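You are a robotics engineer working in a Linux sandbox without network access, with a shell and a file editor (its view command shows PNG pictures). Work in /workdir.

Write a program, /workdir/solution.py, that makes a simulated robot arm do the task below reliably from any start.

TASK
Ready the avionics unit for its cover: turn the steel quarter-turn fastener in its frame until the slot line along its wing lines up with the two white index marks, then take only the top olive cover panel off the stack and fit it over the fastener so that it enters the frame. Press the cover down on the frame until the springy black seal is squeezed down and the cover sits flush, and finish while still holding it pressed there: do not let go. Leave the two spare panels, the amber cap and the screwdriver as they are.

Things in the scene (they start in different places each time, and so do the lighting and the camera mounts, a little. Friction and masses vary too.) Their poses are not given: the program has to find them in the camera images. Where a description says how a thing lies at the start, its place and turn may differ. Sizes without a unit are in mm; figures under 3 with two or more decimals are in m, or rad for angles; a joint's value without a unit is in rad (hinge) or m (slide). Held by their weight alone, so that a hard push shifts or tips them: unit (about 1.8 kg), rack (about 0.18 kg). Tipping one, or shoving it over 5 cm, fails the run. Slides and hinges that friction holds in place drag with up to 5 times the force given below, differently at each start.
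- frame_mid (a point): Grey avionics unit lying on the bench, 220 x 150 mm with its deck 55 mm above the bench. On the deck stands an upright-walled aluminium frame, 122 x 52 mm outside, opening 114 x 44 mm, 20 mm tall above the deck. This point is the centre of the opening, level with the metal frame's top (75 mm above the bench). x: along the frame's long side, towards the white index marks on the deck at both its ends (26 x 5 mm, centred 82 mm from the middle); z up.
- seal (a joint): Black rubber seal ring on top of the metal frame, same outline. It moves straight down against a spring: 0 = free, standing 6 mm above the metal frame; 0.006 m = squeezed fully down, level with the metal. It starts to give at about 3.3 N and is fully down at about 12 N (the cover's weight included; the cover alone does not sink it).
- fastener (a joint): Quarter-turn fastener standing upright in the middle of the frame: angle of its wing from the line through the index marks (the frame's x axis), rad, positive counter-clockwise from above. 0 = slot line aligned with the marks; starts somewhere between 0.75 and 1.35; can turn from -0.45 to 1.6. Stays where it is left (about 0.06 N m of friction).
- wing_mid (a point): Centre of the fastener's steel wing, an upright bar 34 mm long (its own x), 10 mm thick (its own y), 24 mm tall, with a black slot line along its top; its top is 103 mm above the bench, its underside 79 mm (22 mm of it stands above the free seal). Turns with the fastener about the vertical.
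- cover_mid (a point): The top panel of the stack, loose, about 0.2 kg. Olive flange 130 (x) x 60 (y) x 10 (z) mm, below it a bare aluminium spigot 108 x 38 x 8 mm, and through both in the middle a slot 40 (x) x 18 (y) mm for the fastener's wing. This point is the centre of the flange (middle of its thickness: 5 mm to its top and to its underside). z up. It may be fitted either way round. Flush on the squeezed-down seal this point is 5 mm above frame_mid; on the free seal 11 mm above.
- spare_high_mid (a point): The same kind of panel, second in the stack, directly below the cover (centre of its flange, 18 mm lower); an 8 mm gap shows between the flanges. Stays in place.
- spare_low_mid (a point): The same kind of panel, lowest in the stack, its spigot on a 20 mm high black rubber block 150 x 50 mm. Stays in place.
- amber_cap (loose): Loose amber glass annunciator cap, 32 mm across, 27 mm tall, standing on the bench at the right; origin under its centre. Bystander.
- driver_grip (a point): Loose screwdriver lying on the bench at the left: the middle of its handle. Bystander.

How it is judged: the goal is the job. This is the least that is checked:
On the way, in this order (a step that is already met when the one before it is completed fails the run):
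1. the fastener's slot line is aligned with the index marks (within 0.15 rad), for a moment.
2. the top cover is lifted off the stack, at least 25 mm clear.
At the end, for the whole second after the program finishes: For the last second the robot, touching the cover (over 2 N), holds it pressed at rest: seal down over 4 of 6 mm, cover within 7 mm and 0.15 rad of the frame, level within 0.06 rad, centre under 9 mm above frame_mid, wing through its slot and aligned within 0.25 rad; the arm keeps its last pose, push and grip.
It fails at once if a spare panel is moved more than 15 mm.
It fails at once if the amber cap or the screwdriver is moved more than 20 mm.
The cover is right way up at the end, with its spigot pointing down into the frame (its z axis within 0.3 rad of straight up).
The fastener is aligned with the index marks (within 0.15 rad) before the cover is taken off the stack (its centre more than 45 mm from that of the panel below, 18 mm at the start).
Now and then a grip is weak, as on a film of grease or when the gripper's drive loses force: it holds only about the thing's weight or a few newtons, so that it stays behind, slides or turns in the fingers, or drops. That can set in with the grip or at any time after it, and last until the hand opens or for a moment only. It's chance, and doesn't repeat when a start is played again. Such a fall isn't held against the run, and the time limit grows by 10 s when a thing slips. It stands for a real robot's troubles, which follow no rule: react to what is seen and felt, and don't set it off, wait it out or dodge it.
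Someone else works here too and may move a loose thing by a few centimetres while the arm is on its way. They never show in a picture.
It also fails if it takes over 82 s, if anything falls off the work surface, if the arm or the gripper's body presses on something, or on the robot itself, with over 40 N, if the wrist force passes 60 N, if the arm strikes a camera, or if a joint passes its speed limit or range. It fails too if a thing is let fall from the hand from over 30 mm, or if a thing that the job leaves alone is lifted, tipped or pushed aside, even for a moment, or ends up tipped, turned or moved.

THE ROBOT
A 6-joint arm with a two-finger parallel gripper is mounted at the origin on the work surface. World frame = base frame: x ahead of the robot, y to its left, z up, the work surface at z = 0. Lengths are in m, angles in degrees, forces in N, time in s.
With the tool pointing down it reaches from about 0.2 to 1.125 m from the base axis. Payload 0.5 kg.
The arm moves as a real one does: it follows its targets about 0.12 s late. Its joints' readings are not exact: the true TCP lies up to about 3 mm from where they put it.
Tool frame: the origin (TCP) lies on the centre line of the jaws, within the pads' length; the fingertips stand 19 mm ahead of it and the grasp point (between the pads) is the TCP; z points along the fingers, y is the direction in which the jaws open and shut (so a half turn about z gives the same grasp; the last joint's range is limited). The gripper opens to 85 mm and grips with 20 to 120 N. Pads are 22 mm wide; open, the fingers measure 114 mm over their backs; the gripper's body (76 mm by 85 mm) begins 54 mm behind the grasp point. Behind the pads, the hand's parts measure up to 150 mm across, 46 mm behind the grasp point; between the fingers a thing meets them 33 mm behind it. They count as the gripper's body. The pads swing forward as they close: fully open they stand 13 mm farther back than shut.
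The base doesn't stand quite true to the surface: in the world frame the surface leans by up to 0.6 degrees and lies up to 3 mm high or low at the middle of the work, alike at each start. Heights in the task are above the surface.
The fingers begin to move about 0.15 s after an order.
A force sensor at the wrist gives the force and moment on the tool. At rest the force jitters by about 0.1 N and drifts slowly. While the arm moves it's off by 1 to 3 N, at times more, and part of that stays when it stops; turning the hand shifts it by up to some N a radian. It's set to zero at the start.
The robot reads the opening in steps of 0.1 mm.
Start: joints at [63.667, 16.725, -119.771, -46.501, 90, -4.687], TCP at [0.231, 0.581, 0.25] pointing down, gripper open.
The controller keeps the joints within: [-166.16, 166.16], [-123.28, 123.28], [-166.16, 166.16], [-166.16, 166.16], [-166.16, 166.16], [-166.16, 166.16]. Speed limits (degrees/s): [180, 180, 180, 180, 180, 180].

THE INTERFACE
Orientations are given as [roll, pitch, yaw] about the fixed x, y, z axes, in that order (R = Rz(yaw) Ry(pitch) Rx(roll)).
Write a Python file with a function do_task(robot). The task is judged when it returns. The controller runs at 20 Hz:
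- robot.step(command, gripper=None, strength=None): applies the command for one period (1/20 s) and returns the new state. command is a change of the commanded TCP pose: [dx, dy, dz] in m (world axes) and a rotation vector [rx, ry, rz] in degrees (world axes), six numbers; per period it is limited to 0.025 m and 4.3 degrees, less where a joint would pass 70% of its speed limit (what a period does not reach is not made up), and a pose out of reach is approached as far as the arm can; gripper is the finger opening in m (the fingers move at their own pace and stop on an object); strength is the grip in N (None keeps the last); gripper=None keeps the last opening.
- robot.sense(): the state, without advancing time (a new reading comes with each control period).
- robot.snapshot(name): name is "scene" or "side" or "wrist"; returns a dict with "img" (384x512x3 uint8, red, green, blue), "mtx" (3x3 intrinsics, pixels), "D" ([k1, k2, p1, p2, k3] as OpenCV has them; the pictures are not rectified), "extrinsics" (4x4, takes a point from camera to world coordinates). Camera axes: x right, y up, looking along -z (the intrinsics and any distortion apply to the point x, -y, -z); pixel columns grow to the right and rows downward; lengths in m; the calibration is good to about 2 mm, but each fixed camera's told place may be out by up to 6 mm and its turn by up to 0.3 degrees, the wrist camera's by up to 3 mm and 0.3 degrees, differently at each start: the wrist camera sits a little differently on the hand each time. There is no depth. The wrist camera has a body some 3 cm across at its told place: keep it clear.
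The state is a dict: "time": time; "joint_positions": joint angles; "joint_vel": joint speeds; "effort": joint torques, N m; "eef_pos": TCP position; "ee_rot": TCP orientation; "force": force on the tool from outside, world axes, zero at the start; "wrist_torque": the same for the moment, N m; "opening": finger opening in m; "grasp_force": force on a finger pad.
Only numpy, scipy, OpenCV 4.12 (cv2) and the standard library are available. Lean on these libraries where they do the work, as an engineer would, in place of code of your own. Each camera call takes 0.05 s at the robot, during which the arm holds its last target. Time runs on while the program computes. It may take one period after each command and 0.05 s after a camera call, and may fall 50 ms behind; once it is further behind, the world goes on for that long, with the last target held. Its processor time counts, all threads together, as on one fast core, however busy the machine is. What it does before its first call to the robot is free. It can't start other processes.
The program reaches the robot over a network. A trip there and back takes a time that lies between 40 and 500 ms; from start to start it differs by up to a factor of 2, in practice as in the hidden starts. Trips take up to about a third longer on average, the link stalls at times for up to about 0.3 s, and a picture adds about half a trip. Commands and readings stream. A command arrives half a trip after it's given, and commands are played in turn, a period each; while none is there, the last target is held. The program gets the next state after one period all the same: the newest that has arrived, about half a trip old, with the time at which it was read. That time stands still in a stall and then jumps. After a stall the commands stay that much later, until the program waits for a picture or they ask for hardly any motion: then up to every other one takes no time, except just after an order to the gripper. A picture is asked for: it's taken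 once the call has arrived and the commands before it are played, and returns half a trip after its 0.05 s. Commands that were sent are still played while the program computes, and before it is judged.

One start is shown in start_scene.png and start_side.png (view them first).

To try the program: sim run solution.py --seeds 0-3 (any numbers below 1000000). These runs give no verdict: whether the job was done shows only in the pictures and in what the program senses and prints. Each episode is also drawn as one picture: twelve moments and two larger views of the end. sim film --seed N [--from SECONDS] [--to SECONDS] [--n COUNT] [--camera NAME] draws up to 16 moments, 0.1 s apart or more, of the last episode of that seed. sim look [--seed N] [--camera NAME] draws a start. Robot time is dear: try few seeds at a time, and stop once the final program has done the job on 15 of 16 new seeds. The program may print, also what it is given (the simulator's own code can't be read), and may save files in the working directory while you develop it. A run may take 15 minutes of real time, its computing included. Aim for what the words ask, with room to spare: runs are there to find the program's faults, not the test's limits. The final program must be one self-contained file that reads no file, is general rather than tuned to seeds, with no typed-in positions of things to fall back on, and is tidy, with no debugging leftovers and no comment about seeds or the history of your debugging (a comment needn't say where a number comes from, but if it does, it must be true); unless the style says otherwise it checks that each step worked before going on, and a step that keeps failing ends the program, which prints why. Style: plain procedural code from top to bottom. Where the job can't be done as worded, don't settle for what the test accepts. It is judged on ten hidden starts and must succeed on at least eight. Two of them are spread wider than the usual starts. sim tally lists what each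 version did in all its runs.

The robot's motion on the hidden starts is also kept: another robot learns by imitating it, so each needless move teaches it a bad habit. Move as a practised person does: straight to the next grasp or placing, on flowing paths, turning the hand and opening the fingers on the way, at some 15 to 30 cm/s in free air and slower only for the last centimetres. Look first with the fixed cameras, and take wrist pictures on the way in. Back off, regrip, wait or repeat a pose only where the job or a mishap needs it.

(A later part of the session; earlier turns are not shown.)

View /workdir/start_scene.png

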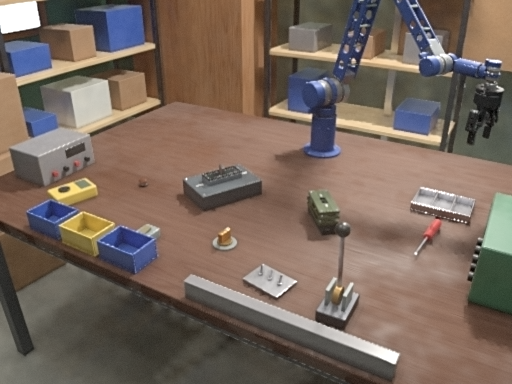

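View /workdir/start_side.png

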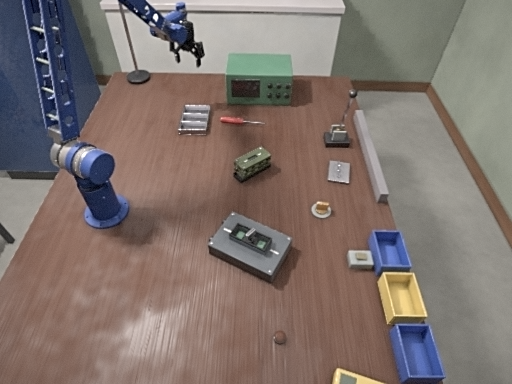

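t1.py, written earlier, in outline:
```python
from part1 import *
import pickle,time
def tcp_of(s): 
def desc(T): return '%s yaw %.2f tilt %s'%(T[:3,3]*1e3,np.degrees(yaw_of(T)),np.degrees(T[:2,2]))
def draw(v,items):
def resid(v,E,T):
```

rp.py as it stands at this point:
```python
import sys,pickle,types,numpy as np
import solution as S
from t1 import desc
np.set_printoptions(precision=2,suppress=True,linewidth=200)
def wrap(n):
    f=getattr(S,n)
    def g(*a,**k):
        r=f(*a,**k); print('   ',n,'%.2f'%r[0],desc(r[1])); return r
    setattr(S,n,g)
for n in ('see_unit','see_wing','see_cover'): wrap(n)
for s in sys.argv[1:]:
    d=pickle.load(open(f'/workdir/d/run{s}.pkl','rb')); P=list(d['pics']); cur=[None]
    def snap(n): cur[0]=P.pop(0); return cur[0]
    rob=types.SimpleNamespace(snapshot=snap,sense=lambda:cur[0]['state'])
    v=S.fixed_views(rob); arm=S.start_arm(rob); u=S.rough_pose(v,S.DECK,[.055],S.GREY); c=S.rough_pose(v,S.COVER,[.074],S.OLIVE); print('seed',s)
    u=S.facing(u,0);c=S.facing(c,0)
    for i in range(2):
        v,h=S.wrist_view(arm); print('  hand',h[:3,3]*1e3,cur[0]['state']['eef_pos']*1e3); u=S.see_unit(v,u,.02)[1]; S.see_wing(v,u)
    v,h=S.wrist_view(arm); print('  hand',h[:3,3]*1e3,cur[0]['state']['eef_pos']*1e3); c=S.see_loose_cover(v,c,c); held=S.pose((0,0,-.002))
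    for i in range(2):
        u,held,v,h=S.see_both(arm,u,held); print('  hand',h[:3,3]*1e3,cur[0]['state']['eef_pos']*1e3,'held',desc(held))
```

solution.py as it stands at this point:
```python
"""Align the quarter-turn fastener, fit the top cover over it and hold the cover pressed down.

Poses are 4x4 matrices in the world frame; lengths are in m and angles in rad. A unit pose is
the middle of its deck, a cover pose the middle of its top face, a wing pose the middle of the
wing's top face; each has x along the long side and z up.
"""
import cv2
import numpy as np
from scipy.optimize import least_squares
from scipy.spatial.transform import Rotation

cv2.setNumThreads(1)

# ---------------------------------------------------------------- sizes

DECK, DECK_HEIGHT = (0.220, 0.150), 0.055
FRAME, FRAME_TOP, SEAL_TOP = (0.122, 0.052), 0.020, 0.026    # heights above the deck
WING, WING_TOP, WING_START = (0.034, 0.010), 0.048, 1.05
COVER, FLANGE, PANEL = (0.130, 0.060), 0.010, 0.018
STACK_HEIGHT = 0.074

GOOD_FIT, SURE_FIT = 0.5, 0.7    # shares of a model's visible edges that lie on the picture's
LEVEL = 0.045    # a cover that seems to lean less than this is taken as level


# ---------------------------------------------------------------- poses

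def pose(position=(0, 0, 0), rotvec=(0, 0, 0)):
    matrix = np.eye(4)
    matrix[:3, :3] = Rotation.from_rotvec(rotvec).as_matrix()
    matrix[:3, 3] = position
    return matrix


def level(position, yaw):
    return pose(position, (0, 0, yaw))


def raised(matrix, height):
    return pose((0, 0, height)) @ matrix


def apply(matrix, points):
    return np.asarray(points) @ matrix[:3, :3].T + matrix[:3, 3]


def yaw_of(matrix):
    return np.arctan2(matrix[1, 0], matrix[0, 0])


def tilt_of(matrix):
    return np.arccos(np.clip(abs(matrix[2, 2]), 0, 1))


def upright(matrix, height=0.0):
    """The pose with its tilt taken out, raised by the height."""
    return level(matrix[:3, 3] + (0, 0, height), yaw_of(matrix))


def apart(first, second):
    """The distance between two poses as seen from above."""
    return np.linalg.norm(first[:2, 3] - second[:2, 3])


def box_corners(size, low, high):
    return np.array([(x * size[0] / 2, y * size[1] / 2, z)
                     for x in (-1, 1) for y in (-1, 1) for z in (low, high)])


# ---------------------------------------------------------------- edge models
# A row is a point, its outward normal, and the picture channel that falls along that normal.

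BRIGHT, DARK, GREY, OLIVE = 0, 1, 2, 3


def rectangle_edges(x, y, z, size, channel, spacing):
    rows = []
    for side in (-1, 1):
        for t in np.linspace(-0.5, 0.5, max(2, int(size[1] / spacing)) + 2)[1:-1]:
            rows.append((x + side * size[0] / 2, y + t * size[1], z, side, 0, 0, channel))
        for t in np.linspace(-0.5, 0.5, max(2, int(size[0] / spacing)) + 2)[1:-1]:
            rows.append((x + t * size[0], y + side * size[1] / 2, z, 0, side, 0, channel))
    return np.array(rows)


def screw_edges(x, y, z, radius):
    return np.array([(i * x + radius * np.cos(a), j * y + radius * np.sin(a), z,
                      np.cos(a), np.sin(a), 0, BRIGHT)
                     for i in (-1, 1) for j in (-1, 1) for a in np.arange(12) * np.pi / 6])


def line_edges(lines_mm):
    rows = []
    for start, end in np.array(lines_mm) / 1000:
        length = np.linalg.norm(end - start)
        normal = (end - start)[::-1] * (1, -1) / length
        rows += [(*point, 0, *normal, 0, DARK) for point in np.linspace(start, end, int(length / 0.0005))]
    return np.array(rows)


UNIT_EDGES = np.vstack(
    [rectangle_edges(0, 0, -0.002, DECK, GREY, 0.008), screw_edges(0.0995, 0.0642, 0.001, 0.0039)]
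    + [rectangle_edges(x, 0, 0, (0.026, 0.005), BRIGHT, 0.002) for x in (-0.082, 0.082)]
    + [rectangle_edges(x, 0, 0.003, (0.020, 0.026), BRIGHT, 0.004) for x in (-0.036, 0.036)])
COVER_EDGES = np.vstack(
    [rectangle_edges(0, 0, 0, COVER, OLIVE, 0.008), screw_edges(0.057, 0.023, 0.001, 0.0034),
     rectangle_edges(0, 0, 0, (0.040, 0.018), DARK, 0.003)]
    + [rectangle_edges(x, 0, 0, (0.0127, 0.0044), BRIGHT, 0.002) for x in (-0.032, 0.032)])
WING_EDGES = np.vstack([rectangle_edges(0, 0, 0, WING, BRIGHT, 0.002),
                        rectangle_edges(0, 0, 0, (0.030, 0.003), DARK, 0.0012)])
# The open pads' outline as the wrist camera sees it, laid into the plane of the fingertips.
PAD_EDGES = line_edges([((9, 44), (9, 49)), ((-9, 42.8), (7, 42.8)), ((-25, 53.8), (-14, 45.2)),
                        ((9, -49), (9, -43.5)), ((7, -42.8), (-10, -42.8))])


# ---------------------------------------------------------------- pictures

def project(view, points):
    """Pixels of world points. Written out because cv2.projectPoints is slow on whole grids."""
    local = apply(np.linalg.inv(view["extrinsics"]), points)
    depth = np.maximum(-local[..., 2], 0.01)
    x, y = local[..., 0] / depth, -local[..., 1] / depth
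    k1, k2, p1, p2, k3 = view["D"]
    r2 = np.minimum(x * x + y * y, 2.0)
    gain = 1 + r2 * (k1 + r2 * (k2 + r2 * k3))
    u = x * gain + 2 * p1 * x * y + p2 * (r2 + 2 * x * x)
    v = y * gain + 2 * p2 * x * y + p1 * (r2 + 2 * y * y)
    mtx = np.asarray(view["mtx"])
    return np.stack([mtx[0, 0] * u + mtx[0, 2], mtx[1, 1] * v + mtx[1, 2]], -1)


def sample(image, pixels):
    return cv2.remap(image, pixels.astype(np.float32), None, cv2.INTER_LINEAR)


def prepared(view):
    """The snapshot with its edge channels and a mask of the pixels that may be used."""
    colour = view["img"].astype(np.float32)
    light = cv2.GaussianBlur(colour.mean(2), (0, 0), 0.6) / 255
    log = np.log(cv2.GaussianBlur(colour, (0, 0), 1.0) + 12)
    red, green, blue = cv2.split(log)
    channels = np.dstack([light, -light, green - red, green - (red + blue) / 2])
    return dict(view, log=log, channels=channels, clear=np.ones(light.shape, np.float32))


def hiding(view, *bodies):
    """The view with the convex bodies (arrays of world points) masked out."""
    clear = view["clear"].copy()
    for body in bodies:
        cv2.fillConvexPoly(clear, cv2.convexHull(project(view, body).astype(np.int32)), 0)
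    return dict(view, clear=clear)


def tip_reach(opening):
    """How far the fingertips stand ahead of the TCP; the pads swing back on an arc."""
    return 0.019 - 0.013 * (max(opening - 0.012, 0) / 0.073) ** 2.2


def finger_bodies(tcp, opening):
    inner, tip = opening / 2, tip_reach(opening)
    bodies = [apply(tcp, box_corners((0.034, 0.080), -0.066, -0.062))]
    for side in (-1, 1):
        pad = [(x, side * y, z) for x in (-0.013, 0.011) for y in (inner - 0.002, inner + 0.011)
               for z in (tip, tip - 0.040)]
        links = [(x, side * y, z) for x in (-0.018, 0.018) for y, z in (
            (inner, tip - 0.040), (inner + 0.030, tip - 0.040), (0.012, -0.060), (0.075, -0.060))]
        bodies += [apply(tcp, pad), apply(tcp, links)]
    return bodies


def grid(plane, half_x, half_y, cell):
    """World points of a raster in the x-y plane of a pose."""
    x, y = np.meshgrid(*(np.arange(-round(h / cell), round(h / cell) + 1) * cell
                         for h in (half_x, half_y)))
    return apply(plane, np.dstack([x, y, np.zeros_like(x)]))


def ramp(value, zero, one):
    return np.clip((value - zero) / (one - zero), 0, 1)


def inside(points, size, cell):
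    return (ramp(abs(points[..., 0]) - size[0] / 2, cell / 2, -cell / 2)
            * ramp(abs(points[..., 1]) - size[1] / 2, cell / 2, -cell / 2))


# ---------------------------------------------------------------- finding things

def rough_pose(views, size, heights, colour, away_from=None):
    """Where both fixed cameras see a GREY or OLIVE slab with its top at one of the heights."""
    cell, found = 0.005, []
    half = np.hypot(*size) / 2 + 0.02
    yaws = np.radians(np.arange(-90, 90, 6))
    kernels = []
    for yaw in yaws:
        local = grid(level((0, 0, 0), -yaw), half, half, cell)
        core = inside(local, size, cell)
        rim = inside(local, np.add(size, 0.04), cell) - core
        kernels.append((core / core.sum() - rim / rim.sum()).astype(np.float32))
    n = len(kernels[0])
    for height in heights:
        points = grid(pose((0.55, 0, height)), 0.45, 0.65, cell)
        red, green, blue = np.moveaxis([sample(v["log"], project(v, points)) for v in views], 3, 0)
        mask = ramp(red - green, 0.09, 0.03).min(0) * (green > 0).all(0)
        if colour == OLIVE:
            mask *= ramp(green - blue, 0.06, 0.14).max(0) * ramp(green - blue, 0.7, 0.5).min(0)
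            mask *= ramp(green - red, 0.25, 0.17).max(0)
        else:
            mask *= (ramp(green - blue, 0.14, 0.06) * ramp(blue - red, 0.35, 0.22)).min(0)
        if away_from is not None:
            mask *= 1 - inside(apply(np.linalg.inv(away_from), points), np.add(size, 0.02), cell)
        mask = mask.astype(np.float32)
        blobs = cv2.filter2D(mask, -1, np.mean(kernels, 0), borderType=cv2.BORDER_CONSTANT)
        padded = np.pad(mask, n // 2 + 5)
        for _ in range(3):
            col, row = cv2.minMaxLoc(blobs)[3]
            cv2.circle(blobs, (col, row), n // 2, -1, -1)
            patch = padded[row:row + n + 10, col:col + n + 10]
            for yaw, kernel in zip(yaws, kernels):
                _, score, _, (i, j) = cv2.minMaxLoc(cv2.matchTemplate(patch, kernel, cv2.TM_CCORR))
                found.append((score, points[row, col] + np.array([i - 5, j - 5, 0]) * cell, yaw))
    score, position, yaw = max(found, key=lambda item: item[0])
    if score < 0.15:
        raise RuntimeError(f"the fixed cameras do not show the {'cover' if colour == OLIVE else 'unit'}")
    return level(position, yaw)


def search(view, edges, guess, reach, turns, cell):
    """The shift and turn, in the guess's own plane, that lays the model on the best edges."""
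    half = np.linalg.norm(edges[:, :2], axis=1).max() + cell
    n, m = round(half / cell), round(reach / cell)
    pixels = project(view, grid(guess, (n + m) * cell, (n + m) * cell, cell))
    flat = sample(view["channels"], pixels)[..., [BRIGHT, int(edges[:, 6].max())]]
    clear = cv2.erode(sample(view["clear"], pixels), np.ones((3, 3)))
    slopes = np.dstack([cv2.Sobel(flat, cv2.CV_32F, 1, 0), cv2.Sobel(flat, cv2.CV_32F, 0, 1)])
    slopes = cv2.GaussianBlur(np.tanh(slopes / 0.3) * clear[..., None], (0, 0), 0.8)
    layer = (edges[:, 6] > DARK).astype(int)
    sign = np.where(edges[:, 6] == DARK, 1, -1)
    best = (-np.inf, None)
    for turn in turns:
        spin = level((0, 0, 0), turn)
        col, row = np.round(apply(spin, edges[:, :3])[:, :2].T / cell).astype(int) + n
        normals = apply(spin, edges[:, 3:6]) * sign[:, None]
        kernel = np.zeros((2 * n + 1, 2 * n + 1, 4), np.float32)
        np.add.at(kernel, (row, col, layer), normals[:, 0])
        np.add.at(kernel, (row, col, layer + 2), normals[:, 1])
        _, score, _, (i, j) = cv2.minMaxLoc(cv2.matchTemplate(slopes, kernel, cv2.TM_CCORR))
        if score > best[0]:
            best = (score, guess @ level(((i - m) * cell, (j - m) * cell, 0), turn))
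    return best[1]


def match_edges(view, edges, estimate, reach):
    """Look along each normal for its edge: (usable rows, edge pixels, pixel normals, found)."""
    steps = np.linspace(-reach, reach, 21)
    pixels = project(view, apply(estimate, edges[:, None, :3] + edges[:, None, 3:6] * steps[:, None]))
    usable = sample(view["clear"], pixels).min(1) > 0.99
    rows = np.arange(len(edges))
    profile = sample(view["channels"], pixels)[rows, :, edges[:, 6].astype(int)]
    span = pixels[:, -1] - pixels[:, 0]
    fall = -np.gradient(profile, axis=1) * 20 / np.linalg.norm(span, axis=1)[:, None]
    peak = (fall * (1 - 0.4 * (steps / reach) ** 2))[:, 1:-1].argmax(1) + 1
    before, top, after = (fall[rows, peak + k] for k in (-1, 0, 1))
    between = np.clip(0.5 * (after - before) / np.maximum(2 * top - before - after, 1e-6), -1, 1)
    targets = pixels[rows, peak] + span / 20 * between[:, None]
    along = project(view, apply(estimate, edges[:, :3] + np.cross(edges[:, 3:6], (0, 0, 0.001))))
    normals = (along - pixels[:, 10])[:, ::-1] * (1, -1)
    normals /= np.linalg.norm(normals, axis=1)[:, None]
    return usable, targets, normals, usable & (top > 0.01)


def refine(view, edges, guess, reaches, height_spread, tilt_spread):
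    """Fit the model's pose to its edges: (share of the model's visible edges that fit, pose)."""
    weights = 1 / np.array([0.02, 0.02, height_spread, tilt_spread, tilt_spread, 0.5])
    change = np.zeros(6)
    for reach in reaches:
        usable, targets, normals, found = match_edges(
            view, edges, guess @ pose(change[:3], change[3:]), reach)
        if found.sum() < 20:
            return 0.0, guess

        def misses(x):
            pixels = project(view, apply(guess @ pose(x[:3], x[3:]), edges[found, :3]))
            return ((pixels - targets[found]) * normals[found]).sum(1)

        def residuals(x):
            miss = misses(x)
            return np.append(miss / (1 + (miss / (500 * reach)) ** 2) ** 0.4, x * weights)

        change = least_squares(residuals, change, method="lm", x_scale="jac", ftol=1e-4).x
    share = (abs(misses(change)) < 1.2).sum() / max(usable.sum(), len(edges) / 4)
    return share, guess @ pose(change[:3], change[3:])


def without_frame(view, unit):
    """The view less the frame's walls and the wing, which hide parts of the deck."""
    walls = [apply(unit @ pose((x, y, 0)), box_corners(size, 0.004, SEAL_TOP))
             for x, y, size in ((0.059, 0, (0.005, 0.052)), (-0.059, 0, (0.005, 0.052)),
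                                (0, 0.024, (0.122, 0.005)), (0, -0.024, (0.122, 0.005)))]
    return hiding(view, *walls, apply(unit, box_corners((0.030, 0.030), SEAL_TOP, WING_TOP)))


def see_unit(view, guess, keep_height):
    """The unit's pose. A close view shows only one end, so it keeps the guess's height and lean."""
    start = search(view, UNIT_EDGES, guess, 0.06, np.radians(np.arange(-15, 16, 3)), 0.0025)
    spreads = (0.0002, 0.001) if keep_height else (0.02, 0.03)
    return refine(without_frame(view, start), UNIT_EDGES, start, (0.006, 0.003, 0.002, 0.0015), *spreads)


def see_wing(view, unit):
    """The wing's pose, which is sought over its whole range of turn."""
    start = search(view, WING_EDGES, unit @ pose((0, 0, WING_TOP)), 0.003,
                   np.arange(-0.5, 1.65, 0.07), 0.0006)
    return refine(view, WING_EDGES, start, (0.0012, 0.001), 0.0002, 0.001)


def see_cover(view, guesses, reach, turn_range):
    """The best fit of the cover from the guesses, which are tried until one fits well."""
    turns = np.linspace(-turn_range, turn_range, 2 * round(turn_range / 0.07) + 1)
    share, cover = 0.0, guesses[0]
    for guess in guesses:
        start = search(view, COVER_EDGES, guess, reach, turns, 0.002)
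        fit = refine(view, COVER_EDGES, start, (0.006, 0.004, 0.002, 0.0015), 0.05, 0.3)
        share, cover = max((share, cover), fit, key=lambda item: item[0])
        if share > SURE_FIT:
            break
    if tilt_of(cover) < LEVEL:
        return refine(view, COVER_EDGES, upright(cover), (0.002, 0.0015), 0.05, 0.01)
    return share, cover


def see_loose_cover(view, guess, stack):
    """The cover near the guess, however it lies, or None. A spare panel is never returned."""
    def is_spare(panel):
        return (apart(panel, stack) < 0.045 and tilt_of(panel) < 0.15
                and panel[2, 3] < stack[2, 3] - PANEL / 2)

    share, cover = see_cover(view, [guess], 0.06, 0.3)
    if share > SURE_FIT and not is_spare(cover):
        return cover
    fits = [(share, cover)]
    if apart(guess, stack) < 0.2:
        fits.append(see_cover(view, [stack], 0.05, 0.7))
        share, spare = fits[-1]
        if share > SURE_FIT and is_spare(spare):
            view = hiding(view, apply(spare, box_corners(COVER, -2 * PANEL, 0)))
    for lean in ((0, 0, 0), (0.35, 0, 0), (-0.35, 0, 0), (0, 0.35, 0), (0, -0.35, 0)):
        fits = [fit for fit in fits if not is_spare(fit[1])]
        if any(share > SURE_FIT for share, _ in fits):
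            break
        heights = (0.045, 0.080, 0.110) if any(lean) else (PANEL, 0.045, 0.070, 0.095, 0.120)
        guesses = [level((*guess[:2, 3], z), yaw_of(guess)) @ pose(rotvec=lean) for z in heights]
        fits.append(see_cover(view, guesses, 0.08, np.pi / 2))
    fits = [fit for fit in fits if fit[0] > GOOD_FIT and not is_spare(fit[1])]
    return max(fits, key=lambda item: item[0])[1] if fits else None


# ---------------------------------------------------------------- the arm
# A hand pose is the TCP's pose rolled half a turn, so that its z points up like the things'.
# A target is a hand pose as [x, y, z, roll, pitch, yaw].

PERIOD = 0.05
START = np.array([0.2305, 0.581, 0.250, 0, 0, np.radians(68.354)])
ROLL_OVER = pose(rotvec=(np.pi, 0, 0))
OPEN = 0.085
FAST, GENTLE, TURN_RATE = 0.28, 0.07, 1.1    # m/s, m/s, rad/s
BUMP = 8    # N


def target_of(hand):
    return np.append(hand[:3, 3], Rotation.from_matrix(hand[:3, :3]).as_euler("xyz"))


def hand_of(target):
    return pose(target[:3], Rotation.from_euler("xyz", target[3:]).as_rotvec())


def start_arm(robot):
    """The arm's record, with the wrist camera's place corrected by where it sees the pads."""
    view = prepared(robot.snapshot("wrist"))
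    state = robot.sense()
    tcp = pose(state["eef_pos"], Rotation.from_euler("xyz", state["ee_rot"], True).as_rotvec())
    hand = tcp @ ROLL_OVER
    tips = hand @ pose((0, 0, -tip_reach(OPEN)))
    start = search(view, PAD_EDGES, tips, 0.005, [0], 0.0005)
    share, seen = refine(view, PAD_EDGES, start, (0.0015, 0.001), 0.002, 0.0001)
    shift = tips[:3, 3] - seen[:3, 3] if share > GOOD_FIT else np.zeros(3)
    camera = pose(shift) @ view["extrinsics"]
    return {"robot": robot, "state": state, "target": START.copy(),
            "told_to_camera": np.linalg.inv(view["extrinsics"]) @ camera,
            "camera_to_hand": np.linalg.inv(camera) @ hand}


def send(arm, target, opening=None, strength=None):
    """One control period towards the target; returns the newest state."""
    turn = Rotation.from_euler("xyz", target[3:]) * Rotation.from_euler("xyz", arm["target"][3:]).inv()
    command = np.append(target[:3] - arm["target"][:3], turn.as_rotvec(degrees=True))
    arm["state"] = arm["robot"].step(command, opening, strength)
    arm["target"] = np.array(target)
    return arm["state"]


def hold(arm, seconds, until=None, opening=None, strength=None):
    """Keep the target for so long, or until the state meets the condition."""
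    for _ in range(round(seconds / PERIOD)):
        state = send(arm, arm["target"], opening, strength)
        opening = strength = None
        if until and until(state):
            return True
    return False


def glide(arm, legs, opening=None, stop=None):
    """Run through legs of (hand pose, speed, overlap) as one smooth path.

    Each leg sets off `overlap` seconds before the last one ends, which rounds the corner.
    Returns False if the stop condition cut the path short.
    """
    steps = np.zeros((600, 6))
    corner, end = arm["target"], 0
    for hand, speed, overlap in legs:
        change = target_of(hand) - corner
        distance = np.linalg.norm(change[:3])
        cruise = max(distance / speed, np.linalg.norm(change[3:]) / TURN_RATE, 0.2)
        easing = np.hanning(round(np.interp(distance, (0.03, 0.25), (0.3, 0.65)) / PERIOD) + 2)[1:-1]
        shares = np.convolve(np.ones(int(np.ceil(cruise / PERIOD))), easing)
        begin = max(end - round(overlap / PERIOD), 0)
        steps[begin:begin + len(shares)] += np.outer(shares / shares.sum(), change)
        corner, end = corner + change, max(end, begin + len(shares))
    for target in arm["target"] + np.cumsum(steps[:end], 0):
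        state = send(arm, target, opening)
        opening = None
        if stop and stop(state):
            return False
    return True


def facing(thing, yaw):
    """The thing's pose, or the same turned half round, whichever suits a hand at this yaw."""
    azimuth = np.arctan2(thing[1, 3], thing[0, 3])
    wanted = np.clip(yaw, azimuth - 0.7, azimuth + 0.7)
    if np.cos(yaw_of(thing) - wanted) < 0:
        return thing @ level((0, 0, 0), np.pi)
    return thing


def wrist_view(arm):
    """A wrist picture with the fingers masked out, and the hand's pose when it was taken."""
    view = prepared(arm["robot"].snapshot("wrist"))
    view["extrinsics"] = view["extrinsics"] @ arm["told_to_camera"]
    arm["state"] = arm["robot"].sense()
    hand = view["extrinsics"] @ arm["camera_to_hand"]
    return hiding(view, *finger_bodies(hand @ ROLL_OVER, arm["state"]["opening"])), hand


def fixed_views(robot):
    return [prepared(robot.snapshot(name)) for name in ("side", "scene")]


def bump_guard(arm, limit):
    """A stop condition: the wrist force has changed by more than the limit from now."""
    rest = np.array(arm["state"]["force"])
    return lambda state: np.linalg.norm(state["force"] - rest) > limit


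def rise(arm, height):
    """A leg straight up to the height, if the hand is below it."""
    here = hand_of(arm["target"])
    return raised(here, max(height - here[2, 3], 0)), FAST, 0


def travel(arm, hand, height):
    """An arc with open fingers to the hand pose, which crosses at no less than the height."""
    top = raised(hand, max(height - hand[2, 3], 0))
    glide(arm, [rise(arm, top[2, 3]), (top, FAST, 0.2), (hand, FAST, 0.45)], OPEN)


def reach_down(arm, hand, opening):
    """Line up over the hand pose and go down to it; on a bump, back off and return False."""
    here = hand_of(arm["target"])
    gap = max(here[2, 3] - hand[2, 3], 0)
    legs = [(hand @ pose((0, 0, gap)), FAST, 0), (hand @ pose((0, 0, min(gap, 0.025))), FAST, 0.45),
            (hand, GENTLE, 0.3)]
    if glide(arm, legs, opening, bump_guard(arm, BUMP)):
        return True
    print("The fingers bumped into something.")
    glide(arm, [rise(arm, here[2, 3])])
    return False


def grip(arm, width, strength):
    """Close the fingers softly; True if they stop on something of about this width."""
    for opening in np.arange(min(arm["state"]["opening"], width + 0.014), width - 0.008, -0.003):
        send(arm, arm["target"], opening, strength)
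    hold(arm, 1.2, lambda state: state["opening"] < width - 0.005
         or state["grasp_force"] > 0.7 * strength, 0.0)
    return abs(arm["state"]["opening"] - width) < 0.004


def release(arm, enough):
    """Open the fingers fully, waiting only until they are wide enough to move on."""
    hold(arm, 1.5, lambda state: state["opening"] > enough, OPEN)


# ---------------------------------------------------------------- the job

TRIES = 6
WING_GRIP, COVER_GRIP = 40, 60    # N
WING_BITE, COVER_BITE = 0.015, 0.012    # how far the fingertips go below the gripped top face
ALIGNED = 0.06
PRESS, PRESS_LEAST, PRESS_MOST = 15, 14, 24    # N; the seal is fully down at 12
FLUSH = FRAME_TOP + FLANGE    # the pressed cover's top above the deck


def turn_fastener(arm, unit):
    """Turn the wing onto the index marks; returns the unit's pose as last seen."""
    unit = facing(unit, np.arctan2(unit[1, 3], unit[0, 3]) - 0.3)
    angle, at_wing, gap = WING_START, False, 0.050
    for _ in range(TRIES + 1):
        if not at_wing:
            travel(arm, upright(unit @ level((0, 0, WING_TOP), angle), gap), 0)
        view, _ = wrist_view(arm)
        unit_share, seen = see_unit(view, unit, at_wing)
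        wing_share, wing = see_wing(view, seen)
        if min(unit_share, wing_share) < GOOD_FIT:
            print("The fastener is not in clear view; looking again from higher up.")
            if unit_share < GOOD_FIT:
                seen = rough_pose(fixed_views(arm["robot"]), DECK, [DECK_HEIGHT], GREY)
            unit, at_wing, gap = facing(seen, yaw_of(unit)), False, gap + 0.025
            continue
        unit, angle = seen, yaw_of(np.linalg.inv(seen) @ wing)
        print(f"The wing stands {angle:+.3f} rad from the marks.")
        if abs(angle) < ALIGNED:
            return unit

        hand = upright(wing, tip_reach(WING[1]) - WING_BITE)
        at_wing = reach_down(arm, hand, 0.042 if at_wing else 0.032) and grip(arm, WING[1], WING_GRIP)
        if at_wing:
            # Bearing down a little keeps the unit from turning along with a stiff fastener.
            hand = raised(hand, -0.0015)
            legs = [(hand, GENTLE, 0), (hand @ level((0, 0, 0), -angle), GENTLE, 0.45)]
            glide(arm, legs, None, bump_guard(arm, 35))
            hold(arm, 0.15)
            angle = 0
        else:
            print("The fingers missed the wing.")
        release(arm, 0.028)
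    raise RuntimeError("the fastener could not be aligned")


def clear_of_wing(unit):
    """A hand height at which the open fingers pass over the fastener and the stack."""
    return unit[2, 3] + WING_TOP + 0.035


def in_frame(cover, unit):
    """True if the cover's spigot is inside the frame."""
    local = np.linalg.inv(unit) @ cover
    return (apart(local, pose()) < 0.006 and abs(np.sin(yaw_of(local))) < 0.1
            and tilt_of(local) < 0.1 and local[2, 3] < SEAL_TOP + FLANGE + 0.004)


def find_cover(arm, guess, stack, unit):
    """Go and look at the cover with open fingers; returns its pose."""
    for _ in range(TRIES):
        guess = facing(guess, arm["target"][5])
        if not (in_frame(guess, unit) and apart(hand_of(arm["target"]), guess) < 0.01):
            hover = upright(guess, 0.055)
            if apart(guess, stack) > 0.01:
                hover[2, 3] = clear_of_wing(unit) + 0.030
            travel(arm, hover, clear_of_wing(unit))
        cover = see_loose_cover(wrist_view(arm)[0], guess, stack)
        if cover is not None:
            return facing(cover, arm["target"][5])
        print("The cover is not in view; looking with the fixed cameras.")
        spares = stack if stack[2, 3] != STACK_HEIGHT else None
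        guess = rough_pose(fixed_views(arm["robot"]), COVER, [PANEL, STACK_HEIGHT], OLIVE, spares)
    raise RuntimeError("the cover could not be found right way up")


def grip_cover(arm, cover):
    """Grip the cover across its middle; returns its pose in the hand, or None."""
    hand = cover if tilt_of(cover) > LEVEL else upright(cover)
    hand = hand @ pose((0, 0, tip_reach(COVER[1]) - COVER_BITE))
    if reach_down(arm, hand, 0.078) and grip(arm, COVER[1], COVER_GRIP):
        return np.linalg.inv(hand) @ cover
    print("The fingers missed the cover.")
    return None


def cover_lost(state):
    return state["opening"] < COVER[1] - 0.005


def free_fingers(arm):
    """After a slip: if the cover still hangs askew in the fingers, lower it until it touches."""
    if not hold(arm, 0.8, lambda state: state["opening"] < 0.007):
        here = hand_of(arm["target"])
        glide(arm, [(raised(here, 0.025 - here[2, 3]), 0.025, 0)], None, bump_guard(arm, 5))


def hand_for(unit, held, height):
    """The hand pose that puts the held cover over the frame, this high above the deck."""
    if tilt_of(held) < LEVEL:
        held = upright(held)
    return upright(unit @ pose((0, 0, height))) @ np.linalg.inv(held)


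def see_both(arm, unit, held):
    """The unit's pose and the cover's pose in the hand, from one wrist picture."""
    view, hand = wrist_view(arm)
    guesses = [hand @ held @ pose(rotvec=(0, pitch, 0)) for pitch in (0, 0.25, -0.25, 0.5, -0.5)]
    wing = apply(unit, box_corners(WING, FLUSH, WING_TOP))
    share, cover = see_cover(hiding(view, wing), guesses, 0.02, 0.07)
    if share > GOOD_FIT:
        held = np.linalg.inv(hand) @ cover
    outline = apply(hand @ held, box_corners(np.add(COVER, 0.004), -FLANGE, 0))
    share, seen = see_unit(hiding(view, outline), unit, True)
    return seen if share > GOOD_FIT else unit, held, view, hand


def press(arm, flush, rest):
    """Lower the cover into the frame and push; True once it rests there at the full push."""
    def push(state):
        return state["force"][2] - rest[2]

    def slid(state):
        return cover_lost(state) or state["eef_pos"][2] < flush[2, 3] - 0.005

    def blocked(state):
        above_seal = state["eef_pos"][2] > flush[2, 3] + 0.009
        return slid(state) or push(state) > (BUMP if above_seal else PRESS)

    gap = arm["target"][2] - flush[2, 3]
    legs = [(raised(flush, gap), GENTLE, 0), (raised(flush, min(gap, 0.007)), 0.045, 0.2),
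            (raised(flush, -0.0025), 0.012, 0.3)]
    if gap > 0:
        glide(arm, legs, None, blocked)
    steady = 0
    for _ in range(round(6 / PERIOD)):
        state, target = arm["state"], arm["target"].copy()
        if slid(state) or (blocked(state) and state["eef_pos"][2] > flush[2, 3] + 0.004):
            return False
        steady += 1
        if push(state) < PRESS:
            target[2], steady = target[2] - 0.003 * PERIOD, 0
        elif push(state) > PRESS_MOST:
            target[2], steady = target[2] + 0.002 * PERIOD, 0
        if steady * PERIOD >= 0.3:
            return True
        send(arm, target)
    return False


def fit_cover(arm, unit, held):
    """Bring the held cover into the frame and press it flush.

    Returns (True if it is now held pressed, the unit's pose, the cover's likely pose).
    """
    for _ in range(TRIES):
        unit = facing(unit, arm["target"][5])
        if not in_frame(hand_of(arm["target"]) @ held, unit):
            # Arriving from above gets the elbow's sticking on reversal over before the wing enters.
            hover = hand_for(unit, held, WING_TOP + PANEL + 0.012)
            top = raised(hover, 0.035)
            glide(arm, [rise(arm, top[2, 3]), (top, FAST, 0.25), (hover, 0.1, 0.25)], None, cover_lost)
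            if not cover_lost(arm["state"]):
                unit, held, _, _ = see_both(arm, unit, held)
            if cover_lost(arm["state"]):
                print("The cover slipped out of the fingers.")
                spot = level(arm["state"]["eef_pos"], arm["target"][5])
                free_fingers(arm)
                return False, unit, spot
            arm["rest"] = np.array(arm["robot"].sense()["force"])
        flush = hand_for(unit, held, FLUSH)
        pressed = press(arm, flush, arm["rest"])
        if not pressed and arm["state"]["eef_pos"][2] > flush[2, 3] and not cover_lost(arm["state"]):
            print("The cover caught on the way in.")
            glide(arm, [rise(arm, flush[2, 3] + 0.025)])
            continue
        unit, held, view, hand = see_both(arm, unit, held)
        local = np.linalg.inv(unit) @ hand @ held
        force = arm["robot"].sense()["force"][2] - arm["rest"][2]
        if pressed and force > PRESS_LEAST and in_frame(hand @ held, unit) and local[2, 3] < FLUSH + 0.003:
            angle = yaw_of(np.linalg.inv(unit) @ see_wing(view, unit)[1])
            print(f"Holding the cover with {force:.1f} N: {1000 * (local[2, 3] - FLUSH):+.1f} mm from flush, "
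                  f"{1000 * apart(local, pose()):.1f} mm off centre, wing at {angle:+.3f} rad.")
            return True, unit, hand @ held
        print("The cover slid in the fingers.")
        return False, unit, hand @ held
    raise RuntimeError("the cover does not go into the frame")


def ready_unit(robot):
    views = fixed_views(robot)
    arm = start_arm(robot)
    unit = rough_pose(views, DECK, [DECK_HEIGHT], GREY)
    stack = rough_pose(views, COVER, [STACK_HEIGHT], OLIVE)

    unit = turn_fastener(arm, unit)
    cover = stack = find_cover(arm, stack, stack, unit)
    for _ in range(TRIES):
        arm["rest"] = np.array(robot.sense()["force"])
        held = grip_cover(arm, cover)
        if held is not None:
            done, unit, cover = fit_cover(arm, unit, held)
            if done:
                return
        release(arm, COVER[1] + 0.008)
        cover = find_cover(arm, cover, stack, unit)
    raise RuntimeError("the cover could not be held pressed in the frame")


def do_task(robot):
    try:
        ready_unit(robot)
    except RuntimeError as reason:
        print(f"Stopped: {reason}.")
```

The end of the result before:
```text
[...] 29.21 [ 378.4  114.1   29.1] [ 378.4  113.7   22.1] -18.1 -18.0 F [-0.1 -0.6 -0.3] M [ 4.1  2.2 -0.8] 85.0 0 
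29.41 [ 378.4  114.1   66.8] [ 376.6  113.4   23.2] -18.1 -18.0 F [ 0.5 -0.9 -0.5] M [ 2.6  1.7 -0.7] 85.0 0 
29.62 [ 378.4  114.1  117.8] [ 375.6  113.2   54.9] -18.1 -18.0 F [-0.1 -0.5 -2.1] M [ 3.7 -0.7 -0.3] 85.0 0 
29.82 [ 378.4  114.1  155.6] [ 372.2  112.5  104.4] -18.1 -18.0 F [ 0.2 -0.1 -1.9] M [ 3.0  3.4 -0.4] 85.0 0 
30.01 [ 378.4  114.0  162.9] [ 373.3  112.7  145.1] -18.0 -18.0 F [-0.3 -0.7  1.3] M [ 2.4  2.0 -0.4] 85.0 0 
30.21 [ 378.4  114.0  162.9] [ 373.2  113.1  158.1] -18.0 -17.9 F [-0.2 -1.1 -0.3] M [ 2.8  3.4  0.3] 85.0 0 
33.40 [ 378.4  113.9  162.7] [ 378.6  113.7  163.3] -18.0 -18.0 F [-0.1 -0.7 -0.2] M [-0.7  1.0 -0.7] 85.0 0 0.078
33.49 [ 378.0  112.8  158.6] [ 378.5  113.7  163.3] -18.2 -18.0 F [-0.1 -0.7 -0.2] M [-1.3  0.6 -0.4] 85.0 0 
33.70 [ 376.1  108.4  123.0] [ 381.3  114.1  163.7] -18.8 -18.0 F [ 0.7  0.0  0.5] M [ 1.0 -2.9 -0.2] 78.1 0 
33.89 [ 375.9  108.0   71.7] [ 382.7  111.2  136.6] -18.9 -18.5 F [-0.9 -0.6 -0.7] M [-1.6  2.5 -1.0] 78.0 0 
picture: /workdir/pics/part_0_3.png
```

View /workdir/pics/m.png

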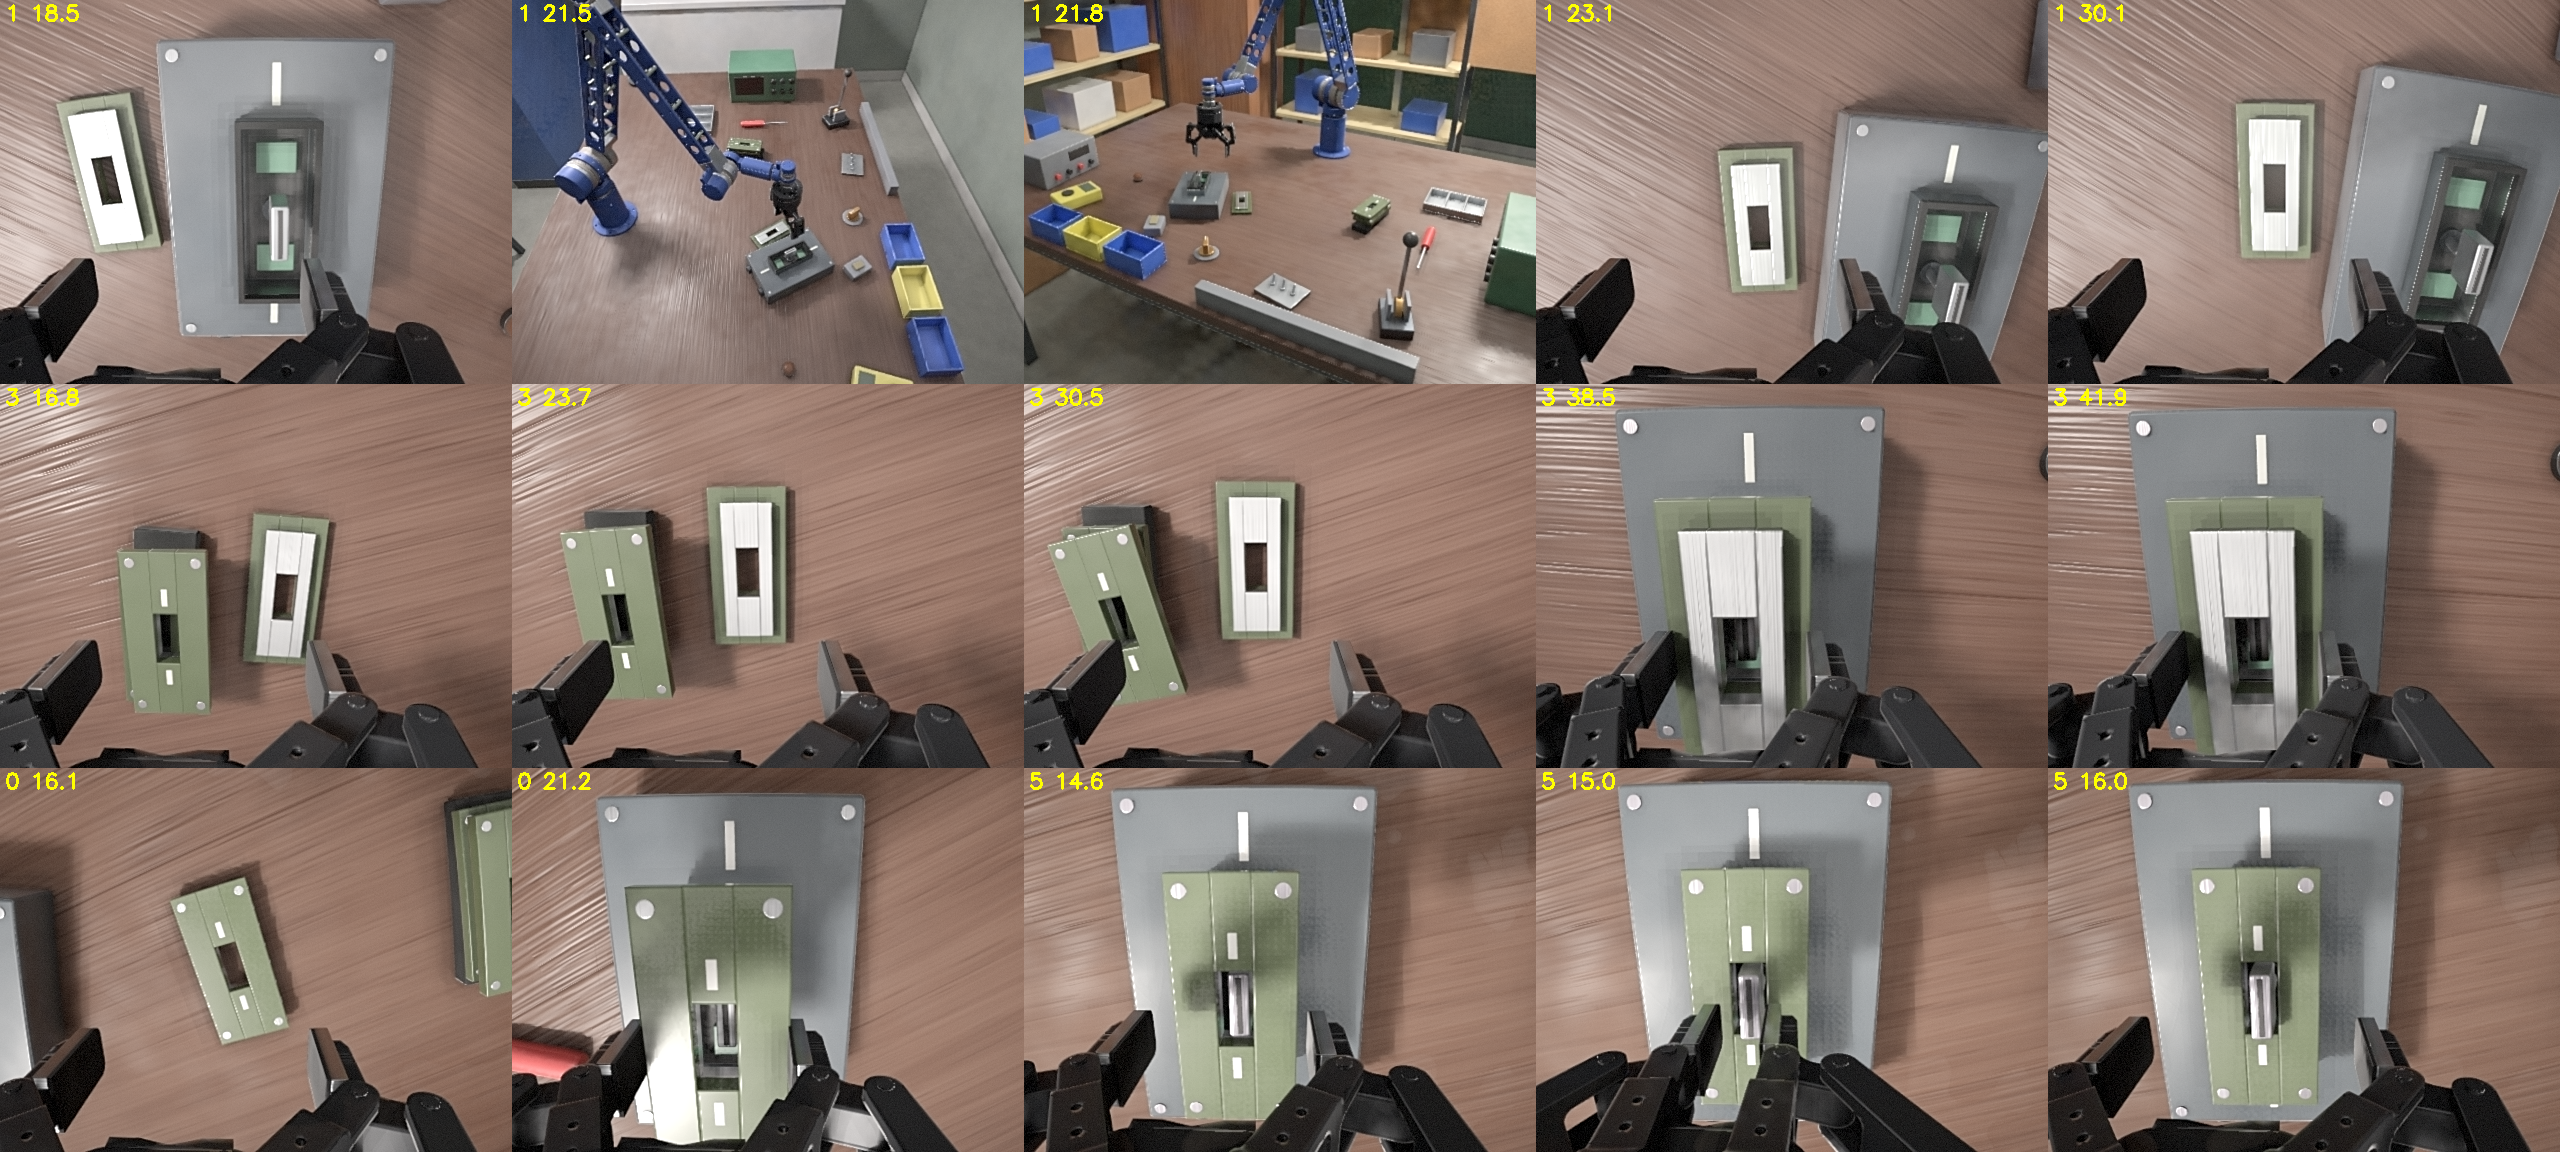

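```bash
cd /workdir; python3 - <<'E'
s=open('part1.py').read()
a=s.index("def see_loose_cover")
s=s[:a]+'''def shows_top(view, cover):
    """True if the top face's screws and marks are there; the underside has the same outline."""
    marks = COVER_EDGES[COVER_EDGES[:, 6] == BRIGHT]
    return refine(view, marks, cover, (0.0015,), 0.001, 0.01)[0] > 0.45


def see_loose_cover(view, guess, stack):
    """The cover near the guess, however it lies, or None. A spare panel is never returned."""
    def is_spare(panel):
        return (apart(panel, stack) < 0.045 and tilt_of(panel) < 0.15
                and panel[2, 3] < stack[2, 3] - PANEL / 2)

    def is_cover(fit):
        return fit[0] > GOOD_FIT and not is_spare(fit[1]) and (
            fit[0] > SURE_FIT or shows_top(view, fit[1]))

    fit = see_cover(view, [guess], 0.06, 0.3)
    if not is_cover(fit) and apart(guess, stack) < 0.2:
        fit = see_cover(view, [stack], 0.05, 0.7)
        if fit[0] > GOOD_FIT and is_spare(fit[1]):
            view = hiding(view, apply(fit[1], box_corners(COVER, -2 * PANEL, 0)))
    for lean in ((0, 0, 0), (0.35, 0, 0), (-0.35, 0, 0), (0, 0.35, 0), (0, -0.35, 0)):
        if is_cover(fit):
            break
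        heights = (0.045, 0.080, 0.110) if any(lean) else (PANEL, 0.045, 0.070, 0.095, 0.120)
        guesses = [level((*guess[:2, 3], z), yaw_of(guess)) @ pose(rotvec=lean) for z in heights]
        fit = see_cover(view, guesses, 0.08, np.pi / 2)
    return fit[1] if is_cover(fit) else None
'''
open('part1.py','w').write(s)
s=open('part2.py').read()
a=s.index("def find_cover"); b=s.index("def cover_lost")
s=s[:a]+'''def find_cover(arm, guess, unit, stack=None):
    """Go and look at the cover with open fingers; returns its pose.

    `stack` is where the cover first lay, and is given once the cover may have left that place.
    """
    for _ in range(3):
        guess = facing(guess, arm["target"][5])
        if stack is None:
            travel(arm, upright(guess, 0.055), clear_of_wing(unit))
        elif not (in_frame(guess, unit) and apart(hand_of(arm["target"]), guess) < 0.01):
            travel(arm, upright(guess, clear_of_wing(unit) + 0.030 - guess[2, 3]), 0)
        cover = see_loose_cover(wrist_view(arm)[0], guess, guess if stack is None else stack)
        if cover is not None:
            return facing(cover, arm["target"][5])
        print("The cover's top is not in view; looking with the fixed cameras.")
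        heights = [STACK_HEIGHT] if stack is None else [PANEL, STACK_HEIGHT]
        guess = rough_pose(fixed_views(arm["robot"]), COVER, heights, OLIVE, stack)
    raise RuntimeError("the cover is not to be seen lying right way up")


def grip_cover(arm, cover, unit, stack):
    """Grip the cover across its middle; returns its pose in the hand, or None."""
    hand = cover if tilt_of(cover) > LEVEL else upright(cover)
    hand = hand @ pose((0, 0, tip_reach(COVER[1]) - COVER_BITE))
    opening = 0.078 if in_frame(cover, unit) or apart(cover, stack) < 0.01 else 0.070
    fingers = np.vstack(finger_bodies(hand @ ROLL_OVER, opening))
    for thing, size in ((raised(stack, -PANEL), COVER), (unit, DECK)):
        local = apply(np.linalg.inv(thing), fingers)
        if np.any(inside(local, size, 0.002) * (local[:, 2] < 0)):
            raise RuntimeError("the cover lies too close to the spares or the unit to be gripped")
    if reach_down(arm, hand, opening) and grip(arm, COVER[1], COVER_GRIP):
        return np.linalg.inv(hand) @ cover
    print("The fingers have no firm hold of the cover.")
    return None


'''+s[b:]
s=s.replace("find_cover(arm, stack, stack, unit)","find_cover(arm, stack, unit)").replace("find_cover(arm, cover, stack, unit)","find_cover(arm, cover, unit, stack)").replace("held = grip_cover(arm, cover)","held = grip_cover(arm, cover, unit, stack)")
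s=s.replace('''    """Close the fingers softly; True if they stop on something of about this width."""''','''    """Close the fingers softly; True if they firmly hold something of about this width."""''')
s=s.replace('''    hold(arm, 1.2, lambda state: state["opening"] < width - 0.005
         or state["grasp_force"] > 0.7 * strength, 0.0)
    return abs(arm["state"]["opening"] - width) < 0.004
''','''    hold(arm, 1.2, lambda state: state["opening"] < width - 0.005 or firm(state, strength), 0.0)
    return abs(arm["state"]["opening"] - width) < 0.004 and firm(arm["state"], strength)
''')
s=s.replace("def grip(arm","""def firm(state, strength):
    return state["grasp_force"] > 0.7 * strength


def grip(arm""")
s=s.replace("The fingers missed the wing.","The fingers have no firm hold of the wing.")
s=s.replace("= 15, 14, 24","= 16, 15, 25")
s=s.replace('''        force = arm["robot"].sense()["force"][2] - arm["rest"][2]
        if pressed and force > PRESS_LEAST and in_frame(hand @ held, unit) and local[2, 3] < FLUSH + 0.003:
''','''        state = arm["robot"].sense()
        force = state["force"][2] - arm["rest"][2]
        if (pressed and force > PRESS_LEAST and firm(state, COVER_GRIP)
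                and in_frame(hand @ held, unit) and local[2, 3] < FLUSH + 0.002):
''')
s=s.replace("The cover slid in the fingers.","The cover is not held pressed flush; taking a new grip.")
s=s.replace("def hold(arm, seconds, until=None, opening=None, strength=None):","def hold(arm, seconds, until=None, opening=None):").replace("""arm["target"], opening, strength)
        opening = strength = None""","""arm["target"], opening)
        opening = None""")
open('part2.py','w').write(s)
E
cat part1.py part2.py > solution.py
cat > mg.py <<'E'
import pickle,glob,numpy as np,types,cv2
import solution as S
from t1 import desc
np.set_printoptions(precision=2,suppress=True,linewidth=200)
src=open('solution.py').read().replace("    return level(position, yaw)\n","    return score,max(f[0] for f in found if np.linalg.norm(f[1]-position)>.12),level(position,yaw)\n").replace("score < 0.15","False")
M={};exec(src,M)
for s in range(18):
    d=pickle.load(open(f'd/run{s}.pkl','rb')); out=[]
    for gain in ((1,1,1),(1.05,1,.94),(.95,1,1.06),(1.4,1.4,1.4),(.5,.5,.5)):
        v=[S.prepared(dict(p,img=np.clip(p['img']*np.array(gain),0,255).astype('u1'))) for p in d['pics'][:2]]
        r=[M['rough_pose'](v,S.DECK,[.055],S.GREY),M['rough_pose'](v,S.COVER,[.074],S.OLIVE)]
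        if gain[0]==1: ref=r
        out.append(' '.join('%.2f/%.2f%s'%(a,b,'!' if S.apart(T,q[2])>.025 else ' ') for (a,b,T),q in zip(r,ref)))
    print(s,' | '.join(out))
E
python3 mg.py; python3 rp.py 8 10 11 12 13 14 15 17 | grep see_ | awk '{printf "%s %s  ",substr($1,5),$2} NR%9==0{print ""}'; python3 - <<'E'
import pickle,types,numpy as np,solution as S,time
from t1 import desc
for s,idx in ((1,(9,10)),(3,(6,7)),(0,(5,6)),(16,(6,7))):
    d=pickle.load(open(f'/workdir/d/run{s}.pkl','rb')); cur=[None]; P=[d['pics'][2]]+[d['pics'][i] for i in (5,*idx)]
    def snap(n): cur[0]=P.pop(0); return cur[0]
    arm=S.start_arm(types.SimpleNamespace(snapshot=snap,sense=lambda:cur[0]['state']))
    v,h=S.wrist_view(arm); g=S.upright(h,-.055); st=S.see_loose_cover(v,g,g)
    for i in idx:
        v,h=S.wrist_view(arm); c=S.see_loose_cover(v,h,st); q,c2=S.see_cover(v,[S.upright(h,.018-h[2,3])],.08,1.57)
        print(s,i,None if c is None else desc(c),'| %.2f'%q,desc(c2),S.refine(v,S.COVER_EDGES[S.COVER_EDGES[:,6]==0],c2,(.0015,),.001,.01)[0])
E
```

```text
0 0.90/0.41  0.86/0.34  | 0.63/0.20  0.61/0.22  | 0.76/0.52  0.79/0.65  | 0.90/0.44  0.84/0.62  | 0.89/0.42  0.87/0.38 
1 0.70/0.28  0.75/0.41  | 0.50/0.16  0.54/0.34  | 0.83/0.43  0.70/0.67! | 0.70/0.33  0.74/0.60  | 0.72/0.29  0.75/0.49 
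2 0.86/0.22  0.62/0.05  | 0.33/0.04  0.27/0.20  | 0.71/0.34  0.73/0.30  | 0.79/0.25  0.62/0.56  | 0.86/0.24  0.64/0.06 
3 0.72/0.22  0.79/0.04  | 0.44/0.09  0.63/0.37  | 0.68/0.29  0.84/0.11  | 0.67/0.23  0.79/0.63  | 0.73/0.22  0.81/0.04 
4 0.81/0.31  0.76/0.03  | 0.26/0.08  0.53/0.10  | 0.77/0.43  0.58/0.19  | 0.80/0.31  0.75/0.28  | 0.83/0.32  0.77/0.03 
5 0.90/0.25  0.86/0.05  | 0.59/0.08  0.82/0.25  | 0.86/0.40  0.70/0.36  | 0.90/0.26  0.84/0.66  | 0.90/0.24  0.85/0.05 
6 0.86/0.25  0.82/0.05  | 0.32/0.07  0.62/0.11  | 0.78/0.52  0.79/0.37  | 0.87/0.26  0.82/0.35  | 0.87/0.26  0.83/0.06 
7 0.78/0.27  0.82/0.18  | 0.49/0.12  0.67/0.15  | 0.87/0.36  0.88/0.53  | 0.78/0.29  0.81/0.62  | 0.80/0.28  0.83/0.19 
8 0.77/0.24  0.65/0.35  | 0.37/0.09  0.33/0.24  | 0.87/0.35  0.64/0.50! | 0.77/0.25  0.63/0.50  | 0.78/0.24  0.65/0.39 
9 0.70/0.26  0.83/0.04  | 0.35/0.12  0.58/0.18  | 0.81/0.34  0.77/0.17  | 0.69/0.29  0.81/0.64  | 0.71/0.27  0.83/0.04 
10 0.86/0.28  0.78/0.59  | 0.50/0.13  0.64/0.16  | 0.90/0.39  0.78/0.69  | 0.85/0.31  0.78/0.67  | 0.87/0.29  0.79/0.65 
11 0.86/0.32  0.79/0.38  | 0.40/0.11  0.51/0.25  | 0.61/0.44  0.63/0.49! | 0.83/0.33  0.78/0.46  | 0.84/0.33  0.78/0.45 
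12 0.58/0.22  0.71/0.55  | 0.27/0.08  0.56/0.40  | 0.82/0.29  0.82/0.68  | 0.57/0.22  0.70/0.38  | 0.61/0.23  0.72/0.57 
13 0.77/0.28  0.83/0.14  | 0.46/0.08  0.57/0.28  | 0.83/0.37  0.73/0.63  | 0.77/0.29  0.81/0.63  | 0.78/0.29  0.84/0.16 
14 0.68/0.24  0.67/0.26  | 0.35/0.06  0.46/0.17  | 0.84/0.29  0.78/0.55  | 0.68/0.24  0.66/0.50  | 0.70/0.25  0.69/0.30 
15 0.82/0.24  0.53/0.49  | 0.61/0.12  0.38/0.37  | 0.85/0.32  0.61/0.57! | 0.82/0.26  0.53/0.45  | 0.83/0.25  0.54/0.52 
16 0.55/0.20  0.71/0.48  | 0.34/0.06  0.64/0.35  | 0.72/0.27  0.70/0.60  | 0.56/0.20  0.71/0.50  | 0.58/0.21  0.71/0.50 
17 0.80/0.22  0.67/0.08  | 0.56/0.08  0.51/0.26  | 0.89/0.32  0.79/0.54  | 0.79/0.22  0.67/0.62  | 0.81/0.23  0.69/0.07 
unit 0.93  wing 0.95  unit 0.86  wing 0.92  cover 0.88  cover 0.97  unit 0.97  cover 0.98  unit 0.79  
unit 0.93  wing 0.93  unit 0.73  wing 0.68  cover 0.91  cover 0.78  unit 0.89  cover 0.89  unit 0.69  
unit 0.94  wing 1.00  unit 0.75  wing 0.94  cover 0.86  cover 0.92  unit 0.86  cover 0.97  unit 0.74  
unit 0.65  wing 0.93  unit 0.47  wing 0.86  cover 0.89  cover 0.90  unit 0.58  cover 0.93  unit 0.42  
unit 0.62  wing 0.97  unit 0.46  wing 0.72  cover 0.91  cover 0.87  unit 0.53  cover 0.87  unit 0.40  
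unit 0.65  wing 0.94  unit 0.56  wing 0.89  cover 0.86  cover 0.91  unit 0.67  cover 0.90  unit 0.51  
unit 0.98  wing 0.99  unit 0.86  wing 0.96  cover 0.75  cover 0.87  unit 0.94  cover 0.93  unit 0.86  
unit 0.94  wing 0.89  unit 0.70  wing 0.78  cover 0.91  cover 0.88  unit 0.87  cover 0.87  unit 0.73  
1 9 [540.03 -82.75  21.74] yaw 33.13 tilt [-2.64 -0.53] | 0.65 [540.   -82.82  21.77] yaw 33.15 tilt [-2.78  0.41] 0.525
1 10 None | 0.60 [539.48 -85.07  20.02] yaw 32.42 tilt [-8.35  3.18] 0.375
3 6 None | 0.63 [382.1  117.78  25.07] yaw -18.38 tilt [-8.05 -5.91] 0.25
3 7 None | 0.66 [378.34 114.1   18.95] yaw -18.28 tilt [-2.17  2.57] 0.375
0 5 [ 443.67 -197.49   69.66] yaw -12.94 tilt [-0.4  -0.02] | 0.31 [ 438.99 -194.1    46.43] yaw -7.24 tilt [-10.4   13.24] 0.0
0 6 [466.86  17.42  16.01] yaw -6.52 tilt [-0.29 -0.23] | 0.88 [466.77  17.42  15.94] yaw -6.52 tilt [-0.27 -0.17] 1.0
16 6 [524.7  251.37  72.62] yaw 41.77 tilt [-0.2  -0.29] | 0.38 [526.95 252.08  68.2 ] yaw 42.56 tilt [ -7.52 -14.82] 0.4625
16 7 [519.63 249.06  72.73] yaw 42.00 tilt [-0.22 -0.29] | 0.36 [523.92 250.68  76.18] yaw 41.55 tilt [-16.57 -12.82] 0.325
```

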